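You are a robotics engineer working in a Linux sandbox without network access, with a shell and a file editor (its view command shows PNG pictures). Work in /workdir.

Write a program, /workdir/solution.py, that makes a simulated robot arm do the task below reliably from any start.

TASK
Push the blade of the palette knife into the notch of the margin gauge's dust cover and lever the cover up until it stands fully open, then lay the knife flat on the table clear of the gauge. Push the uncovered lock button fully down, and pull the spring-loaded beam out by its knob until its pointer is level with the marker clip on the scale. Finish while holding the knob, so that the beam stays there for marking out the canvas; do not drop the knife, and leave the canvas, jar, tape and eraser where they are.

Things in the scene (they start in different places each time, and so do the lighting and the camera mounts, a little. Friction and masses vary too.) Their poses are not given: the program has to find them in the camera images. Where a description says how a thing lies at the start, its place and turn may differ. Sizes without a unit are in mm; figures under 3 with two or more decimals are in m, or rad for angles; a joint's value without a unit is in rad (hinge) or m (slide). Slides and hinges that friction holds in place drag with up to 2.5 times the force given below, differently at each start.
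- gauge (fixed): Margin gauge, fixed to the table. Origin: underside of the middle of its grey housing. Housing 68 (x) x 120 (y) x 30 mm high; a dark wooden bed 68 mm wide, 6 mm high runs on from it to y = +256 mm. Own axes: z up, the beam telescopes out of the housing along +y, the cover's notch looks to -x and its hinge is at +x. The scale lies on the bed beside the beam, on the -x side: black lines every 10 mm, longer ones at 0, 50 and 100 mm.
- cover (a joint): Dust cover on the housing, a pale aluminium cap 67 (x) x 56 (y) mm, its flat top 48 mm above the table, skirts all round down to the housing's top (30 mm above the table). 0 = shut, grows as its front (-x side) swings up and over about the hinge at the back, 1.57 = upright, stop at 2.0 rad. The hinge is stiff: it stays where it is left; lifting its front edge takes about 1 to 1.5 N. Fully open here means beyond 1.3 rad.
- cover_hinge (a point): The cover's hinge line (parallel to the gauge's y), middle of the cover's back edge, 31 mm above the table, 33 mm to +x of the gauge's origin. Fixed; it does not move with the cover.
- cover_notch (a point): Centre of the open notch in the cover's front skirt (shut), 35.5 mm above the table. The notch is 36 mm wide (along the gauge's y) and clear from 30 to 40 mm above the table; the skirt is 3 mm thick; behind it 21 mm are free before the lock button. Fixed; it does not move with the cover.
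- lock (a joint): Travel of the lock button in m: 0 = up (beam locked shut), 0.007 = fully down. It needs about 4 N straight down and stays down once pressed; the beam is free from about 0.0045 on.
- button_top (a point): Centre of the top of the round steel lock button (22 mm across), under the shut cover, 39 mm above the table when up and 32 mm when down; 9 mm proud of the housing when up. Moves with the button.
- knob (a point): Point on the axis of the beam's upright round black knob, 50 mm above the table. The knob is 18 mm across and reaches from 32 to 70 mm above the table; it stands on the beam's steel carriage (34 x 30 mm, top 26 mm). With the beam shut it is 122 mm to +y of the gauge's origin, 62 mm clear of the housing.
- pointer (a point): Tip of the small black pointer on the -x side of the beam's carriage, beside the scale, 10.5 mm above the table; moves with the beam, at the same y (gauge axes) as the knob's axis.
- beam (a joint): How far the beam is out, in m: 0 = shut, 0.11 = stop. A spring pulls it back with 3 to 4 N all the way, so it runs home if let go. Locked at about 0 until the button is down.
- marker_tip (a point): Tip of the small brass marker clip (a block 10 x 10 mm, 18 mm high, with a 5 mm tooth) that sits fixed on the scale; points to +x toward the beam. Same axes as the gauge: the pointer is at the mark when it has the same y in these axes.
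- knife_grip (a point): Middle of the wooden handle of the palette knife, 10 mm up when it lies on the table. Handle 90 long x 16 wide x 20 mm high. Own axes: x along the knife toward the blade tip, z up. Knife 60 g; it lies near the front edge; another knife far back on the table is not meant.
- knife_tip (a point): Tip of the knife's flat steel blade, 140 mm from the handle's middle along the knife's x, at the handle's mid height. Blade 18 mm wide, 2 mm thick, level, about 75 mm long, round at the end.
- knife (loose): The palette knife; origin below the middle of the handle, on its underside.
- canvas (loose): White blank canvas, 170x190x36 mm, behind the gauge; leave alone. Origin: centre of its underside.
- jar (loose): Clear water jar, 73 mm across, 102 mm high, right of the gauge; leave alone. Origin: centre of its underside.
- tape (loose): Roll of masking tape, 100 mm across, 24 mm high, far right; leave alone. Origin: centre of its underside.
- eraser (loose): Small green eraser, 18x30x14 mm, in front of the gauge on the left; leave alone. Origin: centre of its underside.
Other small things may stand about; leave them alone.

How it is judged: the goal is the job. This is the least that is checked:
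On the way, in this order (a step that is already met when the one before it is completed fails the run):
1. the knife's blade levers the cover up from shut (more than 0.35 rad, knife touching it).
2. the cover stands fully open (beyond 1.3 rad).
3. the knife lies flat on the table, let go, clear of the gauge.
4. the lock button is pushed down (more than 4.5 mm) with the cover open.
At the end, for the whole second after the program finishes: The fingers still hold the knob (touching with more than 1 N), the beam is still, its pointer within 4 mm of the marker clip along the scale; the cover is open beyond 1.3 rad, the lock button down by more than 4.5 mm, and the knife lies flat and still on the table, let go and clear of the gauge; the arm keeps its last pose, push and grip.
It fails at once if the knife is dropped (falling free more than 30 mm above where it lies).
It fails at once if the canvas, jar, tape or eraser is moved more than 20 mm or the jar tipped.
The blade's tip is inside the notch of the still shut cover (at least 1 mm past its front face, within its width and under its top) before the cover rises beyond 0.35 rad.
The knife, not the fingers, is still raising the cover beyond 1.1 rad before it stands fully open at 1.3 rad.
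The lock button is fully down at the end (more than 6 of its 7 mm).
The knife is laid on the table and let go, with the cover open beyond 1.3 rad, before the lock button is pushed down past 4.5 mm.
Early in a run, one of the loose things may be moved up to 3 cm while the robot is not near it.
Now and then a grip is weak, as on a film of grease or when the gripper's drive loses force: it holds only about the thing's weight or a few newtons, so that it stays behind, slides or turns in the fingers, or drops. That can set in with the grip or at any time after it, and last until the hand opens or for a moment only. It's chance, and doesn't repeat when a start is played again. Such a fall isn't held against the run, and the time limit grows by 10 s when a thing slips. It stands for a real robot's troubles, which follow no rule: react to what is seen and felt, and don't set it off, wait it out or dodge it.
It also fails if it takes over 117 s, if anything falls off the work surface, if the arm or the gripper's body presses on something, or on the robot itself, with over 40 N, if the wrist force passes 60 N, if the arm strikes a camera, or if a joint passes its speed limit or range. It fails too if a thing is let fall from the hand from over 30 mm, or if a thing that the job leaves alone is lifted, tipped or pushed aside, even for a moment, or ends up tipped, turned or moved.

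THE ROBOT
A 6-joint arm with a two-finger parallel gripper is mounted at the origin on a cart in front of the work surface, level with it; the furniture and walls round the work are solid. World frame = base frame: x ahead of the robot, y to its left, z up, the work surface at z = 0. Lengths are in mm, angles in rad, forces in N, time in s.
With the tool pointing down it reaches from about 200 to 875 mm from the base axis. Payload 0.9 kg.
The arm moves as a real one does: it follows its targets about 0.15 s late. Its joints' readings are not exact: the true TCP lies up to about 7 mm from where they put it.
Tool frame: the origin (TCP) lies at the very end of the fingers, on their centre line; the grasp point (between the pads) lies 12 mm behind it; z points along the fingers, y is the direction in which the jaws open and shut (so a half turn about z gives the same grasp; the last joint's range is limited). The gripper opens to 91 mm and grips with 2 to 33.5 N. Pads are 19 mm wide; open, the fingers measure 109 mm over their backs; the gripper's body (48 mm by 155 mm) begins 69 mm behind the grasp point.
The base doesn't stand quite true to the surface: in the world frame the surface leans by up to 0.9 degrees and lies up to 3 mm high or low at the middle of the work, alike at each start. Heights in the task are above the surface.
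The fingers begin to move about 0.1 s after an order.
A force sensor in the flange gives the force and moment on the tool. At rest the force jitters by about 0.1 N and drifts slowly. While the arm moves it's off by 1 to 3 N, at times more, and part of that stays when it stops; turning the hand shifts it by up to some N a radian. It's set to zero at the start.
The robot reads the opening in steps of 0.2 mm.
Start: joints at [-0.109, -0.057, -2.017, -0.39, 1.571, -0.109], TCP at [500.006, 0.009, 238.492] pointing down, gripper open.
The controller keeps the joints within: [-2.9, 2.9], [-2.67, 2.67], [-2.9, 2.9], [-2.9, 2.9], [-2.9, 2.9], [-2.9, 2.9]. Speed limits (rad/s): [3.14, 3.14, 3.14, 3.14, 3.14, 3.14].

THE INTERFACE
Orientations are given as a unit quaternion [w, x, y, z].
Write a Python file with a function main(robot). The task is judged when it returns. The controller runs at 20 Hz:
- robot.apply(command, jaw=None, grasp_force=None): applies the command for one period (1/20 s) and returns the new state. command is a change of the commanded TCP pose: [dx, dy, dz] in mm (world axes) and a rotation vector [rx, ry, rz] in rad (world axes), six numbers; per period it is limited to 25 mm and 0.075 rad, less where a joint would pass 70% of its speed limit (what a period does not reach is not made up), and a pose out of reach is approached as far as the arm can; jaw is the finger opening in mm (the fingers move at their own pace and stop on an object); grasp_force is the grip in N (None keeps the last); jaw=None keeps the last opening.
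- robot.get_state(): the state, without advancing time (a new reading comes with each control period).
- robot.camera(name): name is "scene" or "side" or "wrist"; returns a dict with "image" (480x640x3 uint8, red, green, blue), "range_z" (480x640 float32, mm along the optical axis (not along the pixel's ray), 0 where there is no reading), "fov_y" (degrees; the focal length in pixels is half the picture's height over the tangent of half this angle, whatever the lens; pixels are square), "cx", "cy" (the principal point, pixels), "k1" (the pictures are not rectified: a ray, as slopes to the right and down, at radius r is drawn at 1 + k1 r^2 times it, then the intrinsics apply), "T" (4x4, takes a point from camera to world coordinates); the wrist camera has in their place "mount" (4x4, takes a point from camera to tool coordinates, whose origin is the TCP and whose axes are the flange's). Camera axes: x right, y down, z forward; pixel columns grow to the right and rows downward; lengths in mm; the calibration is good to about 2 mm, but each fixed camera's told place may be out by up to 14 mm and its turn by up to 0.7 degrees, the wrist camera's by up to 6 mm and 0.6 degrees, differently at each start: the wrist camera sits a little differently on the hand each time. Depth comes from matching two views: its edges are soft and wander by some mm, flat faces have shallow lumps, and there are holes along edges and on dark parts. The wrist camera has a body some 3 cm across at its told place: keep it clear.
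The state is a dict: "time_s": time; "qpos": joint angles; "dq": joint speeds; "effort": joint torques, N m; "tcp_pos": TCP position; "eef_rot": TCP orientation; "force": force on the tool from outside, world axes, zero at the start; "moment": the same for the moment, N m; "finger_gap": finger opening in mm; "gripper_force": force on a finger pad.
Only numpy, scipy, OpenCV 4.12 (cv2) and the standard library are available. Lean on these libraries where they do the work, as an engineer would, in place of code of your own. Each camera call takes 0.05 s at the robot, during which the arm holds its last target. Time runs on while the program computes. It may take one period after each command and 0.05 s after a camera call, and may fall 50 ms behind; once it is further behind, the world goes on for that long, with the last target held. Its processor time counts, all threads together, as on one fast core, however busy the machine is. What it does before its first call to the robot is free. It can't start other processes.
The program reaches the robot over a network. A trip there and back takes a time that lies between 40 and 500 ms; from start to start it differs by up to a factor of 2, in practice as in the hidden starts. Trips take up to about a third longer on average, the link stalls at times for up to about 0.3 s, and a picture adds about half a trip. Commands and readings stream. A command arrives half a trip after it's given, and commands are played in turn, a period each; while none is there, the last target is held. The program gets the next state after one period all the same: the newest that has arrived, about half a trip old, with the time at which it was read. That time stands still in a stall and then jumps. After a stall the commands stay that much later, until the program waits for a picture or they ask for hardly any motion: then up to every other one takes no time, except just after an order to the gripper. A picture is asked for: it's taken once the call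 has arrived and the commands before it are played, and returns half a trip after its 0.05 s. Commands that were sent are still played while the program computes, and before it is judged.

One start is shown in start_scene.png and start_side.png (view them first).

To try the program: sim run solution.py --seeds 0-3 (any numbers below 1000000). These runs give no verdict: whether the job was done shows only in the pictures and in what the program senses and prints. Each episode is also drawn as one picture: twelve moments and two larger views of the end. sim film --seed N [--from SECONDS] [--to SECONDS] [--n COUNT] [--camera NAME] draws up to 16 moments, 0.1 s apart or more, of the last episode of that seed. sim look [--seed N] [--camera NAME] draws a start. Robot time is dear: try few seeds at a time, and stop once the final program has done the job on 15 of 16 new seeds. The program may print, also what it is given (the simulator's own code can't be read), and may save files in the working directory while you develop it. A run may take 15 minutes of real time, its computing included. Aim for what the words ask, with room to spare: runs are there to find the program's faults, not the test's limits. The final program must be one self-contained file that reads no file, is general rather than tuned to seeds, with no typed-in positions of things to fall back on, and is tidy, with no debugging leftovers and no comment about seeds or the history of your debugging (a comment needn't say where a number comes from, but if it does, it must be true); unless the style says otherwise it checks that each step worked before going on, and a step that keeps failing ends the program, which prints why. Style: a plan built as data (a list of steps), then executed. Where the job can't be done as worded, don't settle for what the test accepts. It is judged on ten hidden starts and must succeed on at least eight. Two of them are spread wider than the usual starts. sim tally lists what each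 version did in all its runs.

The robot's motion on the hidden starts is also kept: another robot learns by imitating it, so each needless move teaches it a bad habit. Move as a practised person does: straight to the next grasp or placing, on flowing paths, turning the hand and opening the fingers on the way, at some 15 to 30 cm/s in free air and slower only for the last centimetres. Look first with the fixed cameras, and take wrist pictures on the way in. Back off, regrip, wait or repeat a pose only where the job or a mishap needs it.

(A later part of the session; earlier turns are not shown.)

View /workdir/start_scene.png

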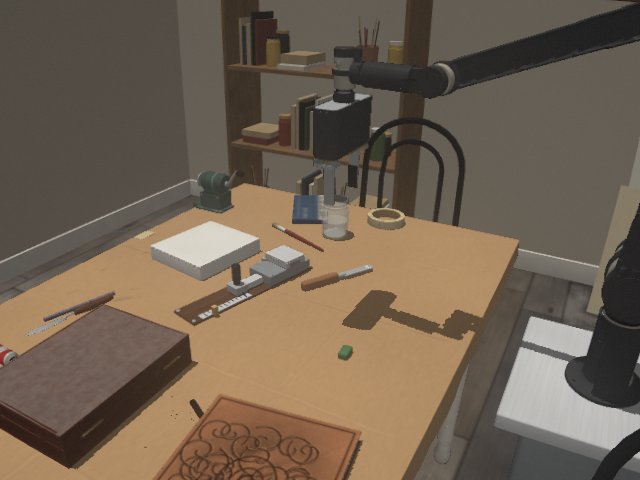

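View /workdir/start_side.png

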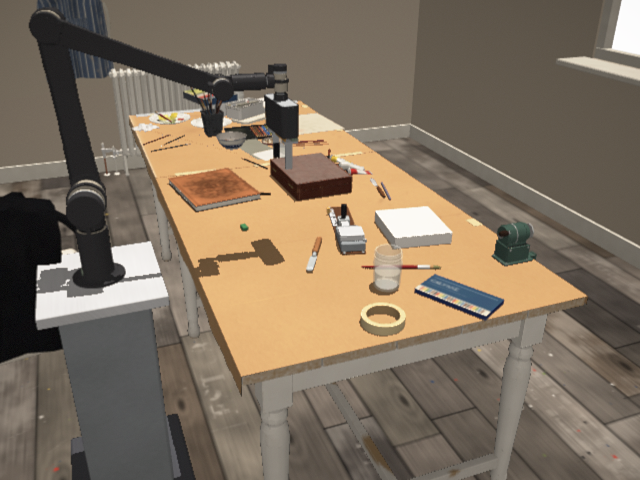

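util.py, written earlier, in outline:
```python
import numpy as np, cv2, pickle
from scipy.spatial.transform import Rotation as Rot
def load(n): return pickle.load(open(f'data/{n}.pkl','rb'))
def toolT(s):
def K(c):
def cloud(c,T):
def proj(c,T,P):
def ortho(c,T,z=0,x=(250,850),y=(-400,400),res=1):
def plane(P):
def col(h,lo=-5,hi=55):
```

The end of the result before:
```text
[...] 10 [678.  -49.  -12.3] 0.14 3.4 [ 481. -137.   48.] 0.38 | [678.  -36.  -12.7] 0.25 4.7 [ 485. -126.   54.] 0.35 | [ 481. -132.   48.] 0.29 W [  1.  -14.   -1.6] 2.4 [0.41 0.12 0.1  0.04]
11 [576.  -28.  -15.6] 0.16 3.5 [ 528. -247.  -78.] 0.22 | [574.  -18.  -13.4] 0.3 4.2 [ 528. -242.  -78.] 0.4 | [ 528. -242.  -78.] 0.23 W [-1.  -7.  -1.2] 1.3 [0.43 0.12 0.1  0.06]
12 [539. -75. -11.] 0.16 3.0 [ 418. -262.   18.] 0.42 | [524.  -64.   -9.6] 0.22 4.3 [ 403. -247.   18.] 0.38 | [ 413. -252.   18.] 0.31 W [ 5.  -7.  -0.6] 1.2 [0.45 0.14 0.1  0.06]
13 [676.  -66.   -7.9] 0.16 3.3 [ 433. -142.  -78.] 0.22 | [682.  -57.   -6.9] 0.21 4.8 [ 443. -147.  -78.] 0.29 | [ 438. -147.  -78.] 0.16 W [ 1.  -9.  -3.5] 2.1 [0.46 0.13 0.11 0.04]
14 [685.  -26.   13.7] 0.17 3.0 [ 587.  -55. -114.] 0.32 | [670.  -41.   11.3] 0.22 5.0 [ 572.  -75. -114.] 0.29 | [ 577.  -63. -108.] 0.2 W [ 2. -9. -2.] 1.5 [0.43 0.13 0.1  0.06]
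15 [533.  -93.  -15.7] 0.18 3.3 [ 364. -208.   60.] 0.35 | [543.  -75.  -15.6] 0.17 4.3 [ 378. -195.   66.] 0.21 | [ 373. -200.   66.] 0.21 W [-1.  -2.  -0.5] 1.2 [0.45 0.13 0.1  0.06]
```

```bash
cd /workdir; sed -i '/    middle = to_world(guess, np.r_\[(shape.low/d' p1.py; cat > p2.py <<'E'


# ---------------------------------------------------------------- what is known so far

class Job:
    """The arm, and what has been learnt about the scene."""

    def __init__(self, robot):
        self.arm = Arm(robot)
        self.mount = None       # wrist camera in the hand
        self.view = None        # newest wrist view
        self.terrain = None     # heights over WORKSPACE without the knife, NaN off the table
        self.gauge = None       # frames in the world
        self.knife = None
        self.held = None        # the knife's frame in the hand
        self.held_gap = None
        self.cover = 0.0
        self.mark = None        # the marker's y in gauge axes

    def look(self):
        self.arm.hold(0.1)
        shot = self.arm.picture("wrist")
        self.view = View(shot, self.arm.hand @ self.mount, self.arm)
        return self.view

    def locate_gauge(self, shape):
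        self.gauge = self.view.on_table(find_gauge(self.view, shape, self.gauge))

    def map_terrain(self, relief, knife):
        """Enter newly seen heights in the terrain, leaving out the knife."""
        x, y, z = to_local(knife, relief).T
        relief = relief.copy()
        relief[(x > -HANDLE_END - 15) & (x < KNIFE_TIP[0] + 15) & (np.abs(y) < 24) & (z < 24), 2] = 0
        top, mean = WORKSPACE.top_heights(relief), WORKSPACE.mean_heights(relief)
        heights = np.where(top > 22, top, ndimage.median_filter(np.nan_to_num(mean), 3))
        if self.terrain is None:
            table = ndimage.binary_fill_holes(ndimage.binary_closing(np.isfinite(top), iterations=3))
            self.terrain = np.where(table, 0.0, np.nan)
        self.terrain = np.where(np.isfinite(top), heights, self.terrain)

    def obstacles(self):
        """Search tree of points that fill whatever stands on the table."""
        levels = np.arange(7, 130, 5)
        i, j, k = np.nonzero(self.terrain[..., None] + 1 > levels)
        return cKDTree(np.c_[WORKSPACE.centres(np.c_[i, j]), levels[k]])

    def tallest_near(self, place, radius):
        cells = np.argwhere(self.terrain > 0)
        near = cells[np.linalg.norm(WORKSPACE.centres(cells) - place[:2], axis=1) < radius]
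        return self.terrain[tuple(near.T)].max(initial=0)

    def at_gauge(self, point):
        """Hand pose with the TCP at a point in gauge axes, facing the gauge."""
        return pose_of(frame(to_world(self.gauge, point), heading(self.gauge), LEAN))

    def with_knife_at(self, knife):
        return pose_of(knife @ np.linalg.inv(self.held))

    def with_tip_at(self, point):
        """Hand pose with the knife level, square to the gauge, and its tip at a point in gauge axes."""
        return self.with_knife_at(frame(to_world(self.gauge, point), heading(self.gauge)) @ frame(-KNIFE_TIP))

    def grip_changed(self):
        return abs(self.arm.gap - self.held_gap) > 2.0


# ---------------------------------------------------------------- choices

@dataclass(frozen=True)
class Grasp:
    along: float        # place on the handle
    lean: float
    twist: float        # the hand's heading off the knife's; closing the fingers squares the knife up
    reverse: bool       # blade behind the hand

    @property
    def levers(self):
        """Whether the knife can be worked with in this grasp, and not only moved."""
        return self.along >= 20 and self.lean > 0.15 and not self.reverse

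    @property
    def cost(self):
        return ((GRIP_ALONG - self.along) / 30 + abs(self.lean - LEAN) + 2 * abs(self.twist)
                + 5 * (not self.levers))

    @property
    def on_knife(self):
        """The closed hand's frame in knife axes, with the fingers' lower corner just off the table."""
        return frame([self.along, 0, 2.0 + PAD_HALF_WIDTH * abs(np.sin(self.lean))], np.pi * self.reverse, self.lean)

    def hand(self, knife):
        place = to_world(knife, self.on_knife[:3, 3])
        return frame(place, heading(knife) + np.pi * self.reverse + self.twist, self.lean)


GRASPS = sorted(itertools.starmap(Grasp, itertools.product(
    (GRIP_ALONG, 22, 0, -25), (LEAN, 0.2, 0.7, 0.0, -0.35, -0.7), (0, 0.13, -0.13, 0.26, -0.26, 0.39, -0.39),
    (False, True))), key=lambda grasp: grasp.cost)


def choose_grasp(job):
    """The handiest grasp that the arm can reach and that keeps hand and knife clear of other things."""
    obstacles = job.obstacles()
    roomiest = (4.0, None)
    for grasp in GRASPS:
        hand = grasp.hand(job.knife)
        if not reachable(hand):
            continue
        parts = [(BODY_POINTS, 0), (FINGER_POINTS, 7)]
        if grasp.twist:
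            parts.append((to_local(grasp.on_knife, KNIFE_POINTS), 2))
        room = min(obstacles.query(to_world(hand, points), distance_upper_bound=15)[0].min() + allowance
                   for points, allowance in parts)
        if room >= 14:
            return grasp
        if room > roomiest[0]:
            roomiest = (room, grasp)
    if roomiest[1] is None:
        raise StepFailed("there is no room for the hand at the knife")
    return roomiest[1]


def choose_resting_place(job):
    """The knife's frame on the nearest patch of bare table with room all round it."""
    room = ndimage.distance_transform_edt(~(job.terrain > 6)) * WORKSPACE.cell
    room = np.minimum(room, ndimage.distance_transform_edt(np.isfinite(job.terrain)) * WORKSPACE.cell + 20)
    now = hand_frame(job.arm.pose) @ job.held
    grip = np.linalg.inv(job.held)[:3, 3] * [1, 1, 0]
    shifts = np.array(list(itertools.product(range(-240, 241, 10), range(-240, 241, 10), [0])))
    places = job.arm.pose[:3] * [1, 1, 0] + shifts
    spine = np.linspace([-HANDLE_END, 0, 0], [KNIFE_TIP[0], 0, 0], 12) - grip
    options = []
    for turn in np.arange(-3.0, 3.1, 0.2):
        yaw = heading(now) + turn
        if abs(wrap(yaw - heading(job.gauge))) > 1.3:
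            continue
        least = room[WORKSPACE.index(places[:, None] + to_world(frame([0, 0, 0], yaw), spine))].min(1)
        costs = np.linalg.norm(shifts, axis=1) + 120 * abs(turn) + 12 * np.maximum(0, 58 - least)
        options += [(cost, place, yaw) for cost, place in zip(costs[least > 25], places[least > 25])]
    for _, place, yaw in sorted(options, key=lambda option: option[0]):
        if reachable(frame(place, yaw, LEAN)) and job.tallest_near(place, 110) < 60:
            return frame(place + [0, 0, job.view.table_z(place)], yaw) @ frame(-grip)
    raise StepFailed("there is no bare patch of table for the knife")


def tip_under_cover(angle):
    """Where the blade's tip is, in gauge axes, while it holds the cover at `angle`."""
    out = np.interp(angle, [0.0, 0.6, 1.2], [53, 55, 53])
    up = np.interp(angle, [0.0, 0.5], [8, 14])
    return HINGE + out * np.array([-np.cos(angle), 0, np.sin(angle)]) + up * np.array([np.sin(angle), 0, np.cos(angle)])


# ---------------------------------------------------------------- steps

def require(condition, reason, resume=None):
    if not condition:
        raise StepFailed(reason, resume)


def carry(job, legs, **options):
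    """Move with the knife, stopping if it slips or runs into something."""
    done = job.arm.follow(legs, stop=job.grip_changed, **options)
    require(not job.grip_changed(), "the knife slipped in the fingers")
    require(done, "the knife ran into something")


def calibrate(job):
    shot = job.arm.picture("wrist")
    job.mount = calibrate_mount(shot, job.arm.gap)


def survey(job):
    """Find the gauge and the knife with the fixed cameras, lining the two up on the gauge."""
    shape = GAUGE_SHUT if job.gauge is None else GAUGE_ANY
    reliefs, gauges = [], []
    for name in ("scene", "side"):
        shot = job.arm.picture(name)
        relief = View(shot, shot["T"], job.arm).relief
        relief = relief[relief[:, 2] < 115]
        gauge, misfit = shape.search(relief, Grid(WORKSPACE.low, WORKSPACE.high, 8), np.arange(-1.2, 1.21, 0.1))
        if misfit < 0.5:
            reliefs.append(relief)
            gauges.append(shape.refine(relief, gauge)[0])
    require(gauges, "the fixed cameras do not see the gauge")
    if job.gauge is None:
        job.gauge = frame(np.mean(gauges, axis=0)[:3, 3], np.mean([heading(gauge) for gauge in gauges]))
    relief = np.vstack([part + (job.gauge - gauge)[:3, 3] * [1, 1, 0] for part, gauge in zip(reliefs, gauges)])
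    in_reach = np.linalg.norm(relief[:, :2], axis=1) < 860
    job.knife, misfit = KNIFE.search(relief[in_reach], Grid(WORKSPACE.low, WORKSPACE.high, 5), ALL_HEADINGS)
    require(misfit < 0.6, "the fixed cameras do not see the knife")
    job.map_terrain(relief, job.knife)


def approach_knife(job):
    """Go above the handle, already turned for the grasp, and measure the knife from there."""
    for _ in range(3):
        hand = choose_grasp(job).hand(job.knife)
        above = frame(hand[:3, 3], heading(hand)) @ frame([-30, 0, LOOK_HEIGHT + 10], pitch=elevation(hand))
        require(job.arm.follow([(pose_of(above), FREE_SPEED)], jaw=JAW_READY), "the hand ran into something")
        view = job.look()
        middle = to_world(job.knife, [48, 0, 0])
        knife, misfit = KNIFE.search(view.relief, around(middle, 150, 3), ALL_HEADINGS)
        knife, error = KNIFE.refine(view.relief, knife, propped=True)
        require(misfit < 0.65 and error < 3, "the wrist camera does not find the knife")
        job.map_terrain(view.relief, knife)
        job.knife = view.on_table(knife)
        if np.linalg.norm(to_world(job.knife, [48, 0, 0]) - middle) < 50:
            return
    raise StepFailed("the knife is not where it was seen")


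def grasp_knife(job):
    arm = job.arm
    grasp = choose_grasp(job)
    pose = pose_of(grasp.hand(job.knife))
    entry = np.clip(job.tallest_near(pose, 120), 45, 90)
    require(arm.follow([(raised(pose, entry), FREE_SPEED), (raised(pose, 12), 200), (pose, 60)], blend=0.35),
            "the hand ran into something")
    arm.grip()
    require(abs(arm.gap - HANDLE_WIDTH) < 5.5, "the fingers missed the handle")
    job.held, job.held_gap = np.linalg.inv(grasp.on_knife), arm.gap
    if not grasp.levers:
        return "put knife down to regrip"


def bring_knife(job):
    """Carry the knife to above and before the cover, and measure blade and cover in one picture."""
    start = job.arm.pose
    goal = job.with_tip_at([COVER_FRONT_X - 22, COVER_Y, LOOK_HEIGHT])
    lift = max(50, job.tallest_near(start, 150) + 35)
    legs = [(raised(start, lift), 200)]
    if start[2] + lift > goal[2]:
        legs.append((np.r_[(0.3 * start + 0.7 * goal)[:2], start[2] + lift, (0.3 * start + 0.7 * goal)[3:]], FREE_SPEED))
    carry(job, legs + [(goal, FREE_SPEED)])
    expected = job.held
    held = knife_in_hand(job.look(), expected)
    require(held is not None, "the blade is not in view")
    job.held = held
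    require(abs(elevation(held) - elevation(expected)) < 0.12, "the knife turned in the fingers")


def inspect_cover(job):
    job.locate_gauge(GAUGE_ANY)
    job.cover = cover_angle(job.view, job.gauge)
    if job.cover < 0.06:
        job.locate_gauge(GAUGE_SHUT)


def lever_cover(job):
    """Push the blade into the notch, then swing its tip up and over about the hinge."""
    start = max(0.0, job.cover - 0.12)
    inside = tip_under_cover(start) if start > 0 else np.array([COVER_FRONT_X + 14, COVER_Y, NOTCH_Z])
    before = inside - [26, 0, 0]
    carry(job, [(job.with_tip_at(before + [-3, 0, 12]), 200), (job.with_tip_at(before), 70),
                (job.with_tip_at(inside), 45)], blend=0.3, force_limit=9)
    swing = np.linspace(start, COVER_GOAL, 16)
    carry(job, [(job.with_tip_at(tip_under_cover(angle)), np.interp(angle, [0, 0.6], [35, 90])) for angle in swing],
          blend=0.25, force_limit=16)
    carry(job, [(job.with_tip_at([COVER_FRONT_X + 5, COVER_Y, 85]), 200)], blend=0.35)
    held = knife_in_hand(job.look(), job.held)
    if held is not None:
        job.held = held
    job.cover = cover_angle(job.view, job.gauge)
    require(job.cover > COVER_OPEN, f"the cover stands at only {job.cover:.2f} rad")


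def lay_knife(job):
    arm = job.arm
    job.knife = choose_resting_place(job)
    pose = job.with_knife_at(job.knife)
    legs = []
    if arm.pose[2] < 40:
        lift = max(50, job.tallest_near(arm.pose, 150) + 35)
        legs = [(raised(arm.pose, lift), 200), (raised(pose, lift), FREE_SPEED)]
    carry(job, legs + [(raised(pose, 55), 220), (raised(pose, 10), 180), (raised(pose, -0.5), 45)], blend=0.35)
    arm.hold(0.1)
    arm.release()
    job.look()


def approach_button(job):
    arm = job.arm
    above = job.at_gauge(BUTTON_DOWN + [-45, 0, 60])
    require(arm.follow([(raised(arm.pose, 65), 220), (above, FREE_SPEED)], jaw=0.0, jaw_leg=1),
            "the hand ran into something")
    job.look()
    job.locate_gauge(GAUGE_ANY)


def press_button(job):
    arm = job.arm
    corner = PAD_HALF_WIDTH * np.array([np.cos(LEAN) - 0.2, 0, np.sin(LEAN)])
    down = job.at_gauge(BUTTON_DOWN + corner)
    rest = arm.force[2]

    def pressed():
        return arm.force[2] - rest > PRESS_FORCE

    arm.follow([(job.at_gauge(BUTTON_DOWN + corner + [-3, 0, 22]), 200), (raised(down, 10), 80), (down, 25)],
               blend=0.3, stop=pressed)
    arm.hold(0.3, until=pressed)
    if not pressed():
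        arm.follow([(raised(down, -8), 4)], blend=0.1, stop=pressed)
    require(pressed(), "the button did not reach its stop")


def approach_knob(job):
    arm = job.arm
    require(arm.follow([(job.at_gauge(BUTTON_DOWN + [-10, 0, 50]), 220), (job.at_gauge([-35, KNOB_Y - 12, 115]), FREE_SPEED)],
                       jaw=JAW_READY, jaw_leg=1, force_limit=45), "the hand ran into something")
    view = job.look()
    job.locate_gauge(GAUGE_ANY)
    job.mark = marker_y(view, job.gauge)


def pull_beam(job):
    arm = job.arm
    grasp = job.at_gauge([6, KNOB_Y + 1, 42])
    require(arm.follow([(job.at_gauge([-8, KNOB_Y + 1, 82]), 200), (grasp, 130)], blend=0.3), "the hand ran into something")
    arm.grip()
    job.held_gap = arm.gap
    arm.follow([(job.at_gauge([6, job.mark, 42]), 90)])
    job.look()
    arm.hold(0.5)


@dataclass(frozen=True)
class Step:
    name: str
    action: Callable


PLAN = [Step(f.__name__, f) for f in (calibrate, survey, approach_knife, grasp_knife, bring_knife, inspect_cover, lever_cover,
                                      lay_knife, approach_button, press_button, approach_knob, pull_beam)]


def main(robot):
    job = Job(robot)
    for step in PLAN:
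        print(step.name, job.arm.state['time_s'], job.cover, job.mark)
        step.action(job)
E
cat > devtail.py <<'E'


# ======== development harness
import pickle, traceback
_main = main
class _Rec:
    def __init__(s, r): s.r=r; s.log=[]; s.pics=[]; s.hook=None
    def get_state(s): return s.r.get_state()
    def apply(s, c, jaw=None, grasp_force=None):
        if s.hook: jaw, grasp_force = s.hook(s, jaw, grasp_force)
        st=s.r.apply(c, jaw=jaw, grasp_force=grasp_force); s.log.append((np.array(c), jaw, st)); return st
    def camera(s, n):
        c=s.r.camera(n); s.pics.append((n, c, s.r.get_state(), len(s.log))); return c
HOOK=None
def main(robot):
    r=_Rec(robot); r.hook=HOOK; s0=robot.get_state()
    try: _main(r)
    except Exception: print(traceback.format_exc()[-900:])
    key=int(r.pics[0][1]['image'][::4,::4].astype(np.int64).sum()); print('KEY',key)
    pickle.dump(dict(s0=s0,log=r.log,pics=r.pics),open(f'data/run_{key}.pkl','wb'))
E
cat > go.sh <<'E'
cat p1.py p2.py > solution.py; cat solution.py devtail.py $2 > dev.py
sim run dev.py --seeds $1 > log.txt; python3 - <<'P'
import re,os
for l in open('log.txt'):
    m=re.match(r'seed (\d+)',l)
    if m: s=m[1]
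    if 'KEY' in l: os.rename(f'data/run_{l.split()[1]}.pkl',f'data/r{s}.pkl')
    else: print(l,end='')
P
E
cat > sheet.py <<'E'
import sys
from util import *
d=load('r'+sys.argv[1]);ims=[]
for n,c,st,i in d['pics']:
    if n=='wrist':
        im=c['image'][...,::-1].copy();cv2.putText(im,f"{st['time_s']:.1f}",(10,30),0,1,(255,255,255),2);ims.append(im)
ims=ims[1:]
while len(ims)%3: ims.append(ims[0]*0)
cv2.imwrite('a.png',np.vstack([np.hstack(ims[i:i+3]) for i in range(0,len(ims),3)]))
E
cat > trace.py <<'E'
import sys
from util import *
np.set_printoptions(precision=2,suppress=True,linewidth=200,floatmode='fixed')
d=load('r'+sys.argv[1]);p=d['s0']['tcp_pos'].copy();pi={i:st for n,c,st,i in d['pics']}
for i,(c,j,st) in enumerate(d['log']):
    show=float(sys.argv[2])<=st['time_s']<=float(sys.argv[3])
    if i in pi and show: print('PIC %.2f'%pi[i]['time_s'],pi[i]['tcp_pos']-p,abs(pi[i]['dq']).max().round(3))
    p+=c[:3]
    if show and (i%int(sys.argv[4])==0 or j is not None): print('%.2f'%st['time_s'],p.round(1),(st['tcp_pos']-p).round(1),st['force'].round(1),st['moment'],round(st['finger_gap'],1),round(st['gripper_force'],1),'' if j is None else j)
E
bash go.sh 1; python3 sheet.py 1; python3 trace.py 1 0 99 3
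```

View /workdir/a.png

```text
seed 1: ran (12.71 s, 0.86 s of it while the program computed)
  peaks (forces smoothed over 0.04 s; joint_speed as a share of its limit): {'wrist_N': 13.88, 'joint_speed': 0.5}
  printed:
    calibrate 0.0 0.0 None
    survey 0.3417 0.0 None
    approach_knife 1.525 0.0 None
    grasp_knife 4.4167 0.0 None
    bring_knife 6.3833 0.0 None
    inspect_cover 9.6417 0.0 None
    lever_cover 9.6417 0.0027189041459976526 None
    Traceback (most recent call last):
      File "/workdir/dev.py", line 830, in main
        try: _main(r)
             ~~~~~^^^
      File "/workdir/dev.py", line 813, in main
        step.action(job)
        ~~~~~~~~~~~^^^^^
      File "/workdir/dev.py", line 726, in lever_cover
        carry(job, [(job.with_tip_at(before + [-3, 0, 12]), 200), (job.with_tip_at(before), 70),
        ~~~~~^^^^^^^^^^^^^^^^^^^^^^^^^^^^^^^^^^^^^^^^^^^^^^^^^^^^^^^^^^^^^^^^^^^^^^^^^^^^^^^^^^^
      File "/workdir/dev.py", line 636, in carry
        require(done, "the knife ran into something")
        ~~~~~~~^^^^^^^^^^^^^^^^^^^^^^^^^^^^^^^^^^^^^^
      File "/workdir/dev.py", line 629, in require
        raise StepFailed(reason, resume)
    program.StepFailed: the knife ran into something
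    
seed 1 drawn, picture: /workdir/pics/film_17_1.png
1 run
PIC 1.52 [-0.01 -0.01 -0.01] 0.001
1.86 [498.50  -1.20 235.60] [-0.00  0.10  0.10] [-0.10  0.10  0.20] [ 0.01 -0.00 -0.00] 91.1 0.0 40.0
2.01 [499.50  -3.50 233.20] [-1.10  2.30  2.40] [ 0.10 -0.00 -0.10] [-0.00 -0.01 -0.00] 91.1 0.0 
2.16 [502.90 -10.90 225.70] [-4.40  9.70 10.00] [-0.20 -0.10  0.10] [ 0.01 -0.01  0.01] 91.1 0.0 
2.31 [507.30 -20.50 215.80] [-7.90 19.50 20.40] [0.30 0.70 0.50] [0.00 0.01 0.01] 80.9 0.0 
2.46 [511.70 -30.20 205.90] [-10.00  28.00  29.10] [-0.40  0.20  0.00] [ 0.01  0.01 -0.02] 59.2 0.0 
2.61 [516.10 -39.90 196.00] [-11.20  31.50  32.30] [-0.90  0.70  1.80] [0.01 0.03 0.00] 41.7 0.0 
2.74 [520.50 -49.60 186.20] [-12.10  31.20  33.60] [-1.90 -1.00  2.50] [ 0.01  0.04 -0.01] 40.2 0.0 
2.90 [524.90 -59.30 176.30] [-11.80  31.90  33.00] [-3.20  0.80  0.40] [ 0.04  0.07 -0.03] 40.0 0.0 
3.06 [529.30 -69.00 166.40] [-11.70  30.60  32.40] [-3.60 -0.80 -0.20] [ 0.04  0.07 -0.04] 40.0 0.0 
3.20 [533.70 -78.60 156.50] [-12.20  31.20  33.10] [-1.70  0.40 -0.40] [ 0.07  0.05 -0.05] 40.0 0.0 
3.36 [538.10 -88.30 146.60] [-13.50  31.00  31.10] [-6.10  1.00  0.20] [ 0.11  0.07 -0.07] 40.0 0.0 
3.50 [542.20 -97.50 137.20] [-13.20  31.00  31.30] [-5.10  1.90 -0.50] [ 0.16  0.04 -0.06] 40.0 0.0 
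3.66 [ 544.60 -102.70  131.90] [-11.00  26.00  26.20] [-5.30  2.40 -0.70] [ 0.16  0.00 -0.09] 40.0 0.0 
3.80 [ 545.00 -103.50  131.00] [-7.20 18.20 17.70] [-3.70  3.10  0.70] [ 0.20 -0.04 -0.11] 40.0 0.0 
PIC 4.42 [1.10 1.66 2.43] 0.007
4.72 [ 544.80 -103.70  130.60] [1.60 1.40 3.20] [-5.30  3.90  0.30] [ 0.20 -0.13 -0.11] 40.0 0.0 
4.88 [ 540.00 -108.00  117.00] [ 6.60  5.70 16.90] [-5.30  4.00  0.30] [ 0.20 -0.14 -0.12] 40.0 0.0 
5.01 [ 528.20 -118.40   84.10] [18.30 16.00 49.70] [-5.50  4.10  0.40] [ 0.20 -0.14 -0.12] 40.0 0.0 
5.17 [ 518.30 -127.10   50.10] [28.50 24.30 83.40] [-5.10  4.30  1.40] [ 0.19 -0.13 -0.12] 40.0 0.0 
5.33 [ 516.10 -129.10   22.70] [26.50 22.80 95.80] [-5.50  4.00  1.40] [ 0.22 -0.13 -0.11] 40.0 0.0 
5.47 [ 516.10 -129.10    9.50] [15.90 13.40 79.40] [-4.70  4.00  0.70] [ 0.21 -0.12 -0.10] 40.0 0.0 
5.62 [ 516.10 -129.10    5.60] [ 5.80  3.70 49.60] [-6.00  4.60  0.90] [ 0.17 -0.11 -0.12] 40.0 0.0 
5.78 [ 516.10 -129.10    5.40] [ 2.10  1.10 21.60] [-4.40  4.10 -0.40] [ 0.20 -0.13 -0.09] 40.0 0.0 0.0
5.93 [ 516.10 -129.10    5.40] [1.80 0.90 8.10] [-4.90  4.50  0.50] [ 0.20 -0.13 -0.12] 40.0 0.0 
6.07 [ 516.10 -129.10    5.40] [1.80 0.90 4.10] [-4.30  3.80  1.20] [ 0.20 -0.13 -0.10] 40.0 0.0 
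6.22 [ 516.10 -129.10    5.40] [1.80 0.90 3.30] [-4.90  4.40  0.90] [ 0.20 -0.13 -0.11] 33.0 0.0 
6.38 [ 516.10 -129.10    5.40] [1.70 0.90 3.10] [-5.50  4.10  0.80] [ 0.16 -0.12 -0.11] 15.7 33.4 
6.52 [ 516.10 -129.10    8.70] [ 1.70  0.90 -0.10] [-5.70  4.10  1.40] [ 0.17 -0.08 -0.14] 15.7 33.4 
6.66 [ 516.10 -129.10   26.50] [  1.70   0.90 -17.90] [-5.70  4.30  1.70] [ 0.14 -0.04 -0.13] 15.7 33.4 
6.82 [ 516.10 -129.10   55.30] [  1.70   0.90 -46.80] [-5.60  4.40  1.90] [ 0.16 -0.04 -0.15] 15.7 33.4 
6.98 [ 516.20 -129.20   81.10] [  0.10   1.40 -70.20] [-4.40  3.90 -0.30] [ 0.23 -0.16 -0.10] 15.7 33.4 
7.13 [ 516.90 -129.90   92.70] [ -1.50   2.30 -65.40] [-5.60  5.50  0.90] [ 0.23 -0.16 -0.11] 15.7 33.4 
7.26 [ 517.90 -130.90   95.00] [ -1.90   3.20 -44.90] [-4.80  3.10 -0.50] [ 0.21 -0.16 -0.09] 15.7 33.4 
7.42 [ 519.00 -132.00   96.60] [ -1.80   3.90 -18.60] [-5.50  3.70 -0.40] [ 0.23 -0.10 -0.13] 15.7 33.4 
7.57 [ 520.00 -133.00   98.20] [-1.00  4.10 -5.00] [-5.40  3.10  0.20] [ 0.22 -0.12 -0.10] 15.7 33.4 
7.73 [ 521.10 -134.10   99.80] [-1.40  4.40 -3.00] [-5.20  2.40  1.60] [ 0.27 -0.06 -0.09] 15.7 33.4 
7.88 [ 522.10 -135.20  101.40] [-1.40  5.30 -3.00] [-4.50  3.00 -0.40] [ 0.27 -0.00 -0.08] 15.7 33.4 
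8.03 [ 523.10 -136.20  103.00] [-1.10  6.00 -2.10] [-5.80  3.30  0.30] [ 0.25  0.05 -0.09] 15.7 33.4 
8.17 [ 524.20 -137.30  104.60] [-1.10  6.20 -1.70] [-3.50  1.00 -0.20] [ 0.25  0.10 -0.06] 15.7 33.4 
8.33 [ 525.20 -138.30  106.10] [-1.10  5.80 -1.40] [-4.20  0.80  0.20] [ 0.22  0.15 -0.05] 15.7 33.4 
8.47 [ 526.30 -139.40  107.70] [-1.50  5.20 -1.60] [-3.50  0.50 -0.20] [ 0.14  0.19 -0.07] 15.7 33.4 
8.61 [ 527.30 -140.40  109.30] [-1.60  5.30 -1.70] [-3.20  2.20 -0.80] [ 0.14  0.22 -0.02] 15.7 33.4 
8.78 [ 528.20 -141.30  110.60] [-1.50  5.00 -2.60] [-1.90  0.60 -0.20] [ 0.09  0.25 -0.02] 15.7 33.4 
8.93 [ 528.40 -141.60  111.00] [-1.80  3.20 -2.20] [-2.70  1.00 -0.90] [0.06 0.27 0.00] 15.7 33.4 
9.08 [ 528.50 -141.60  111.00] [-1.20  2.30 -1.20] [-0.40 -0.60 -0.10] [-0.02  0.26 -0.02] 15.7 33.4 
PIC 9.64 [1.05 1.31 2.17] 0.013
9.88 [ 528.20 -141.40  108.20] [1.60 1.00 5.50] [-0.70  0.80  0.50] [-0.08  0.26  0.02] 15.7 33.4 
10.04 [ 526.30 -139.90   86.20] [ 3.60 -0.60 27.70] [-0.60  0.50  0.40] [-0.07  0.26  0.01] 15.7 33.4 
10.19 [ 524.20 -137.90   57.80] [ 5.80 -2.60 56.10] [-0.60  0.90  0.30] [-0.08  0.25  0.01] 15.7 33.4 
10.34 [ 525.10 -136.70   41.50] [ 5.90 -4.20 69.40] [ 0.60 -0.20  1.70] [-0.07  0.21  0.00] 15.7 33.4 
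10.49 [ 529.80 -135.50   36.80] [-0.50 -4.50 53.00] [0.90 0.10 0.50] [-0.08  0.24  0.01] 15.7 33.4 
10.64 [ 536.20 -133.70   36.70] [-9.30 -4.70 26.30] [-0.60 -0.20 -0.60] [-0.08  0.27  0.00] 15.7 33.4 
10.78 [ 542.70 -132.00   36.70] [-16.00  -4.60  10.00] [-0.20  2.20 -0.30] [-0.08  0.29  0.01] 15.7 33.4 
10.93 [ 548.80 -130.30   36.70] [-18.10  -4.70   4.20] [-0.30  0.50 -0.20] [-0.06  0.28 -0.00] 15.7 33.4 
11.08 [ 551.10 -129.70   36.70] [-15.00  -4.20   2.40] [-11.10  -0.90   3.40] [-0.24  1.49  0.21] 15.7 33.5
```

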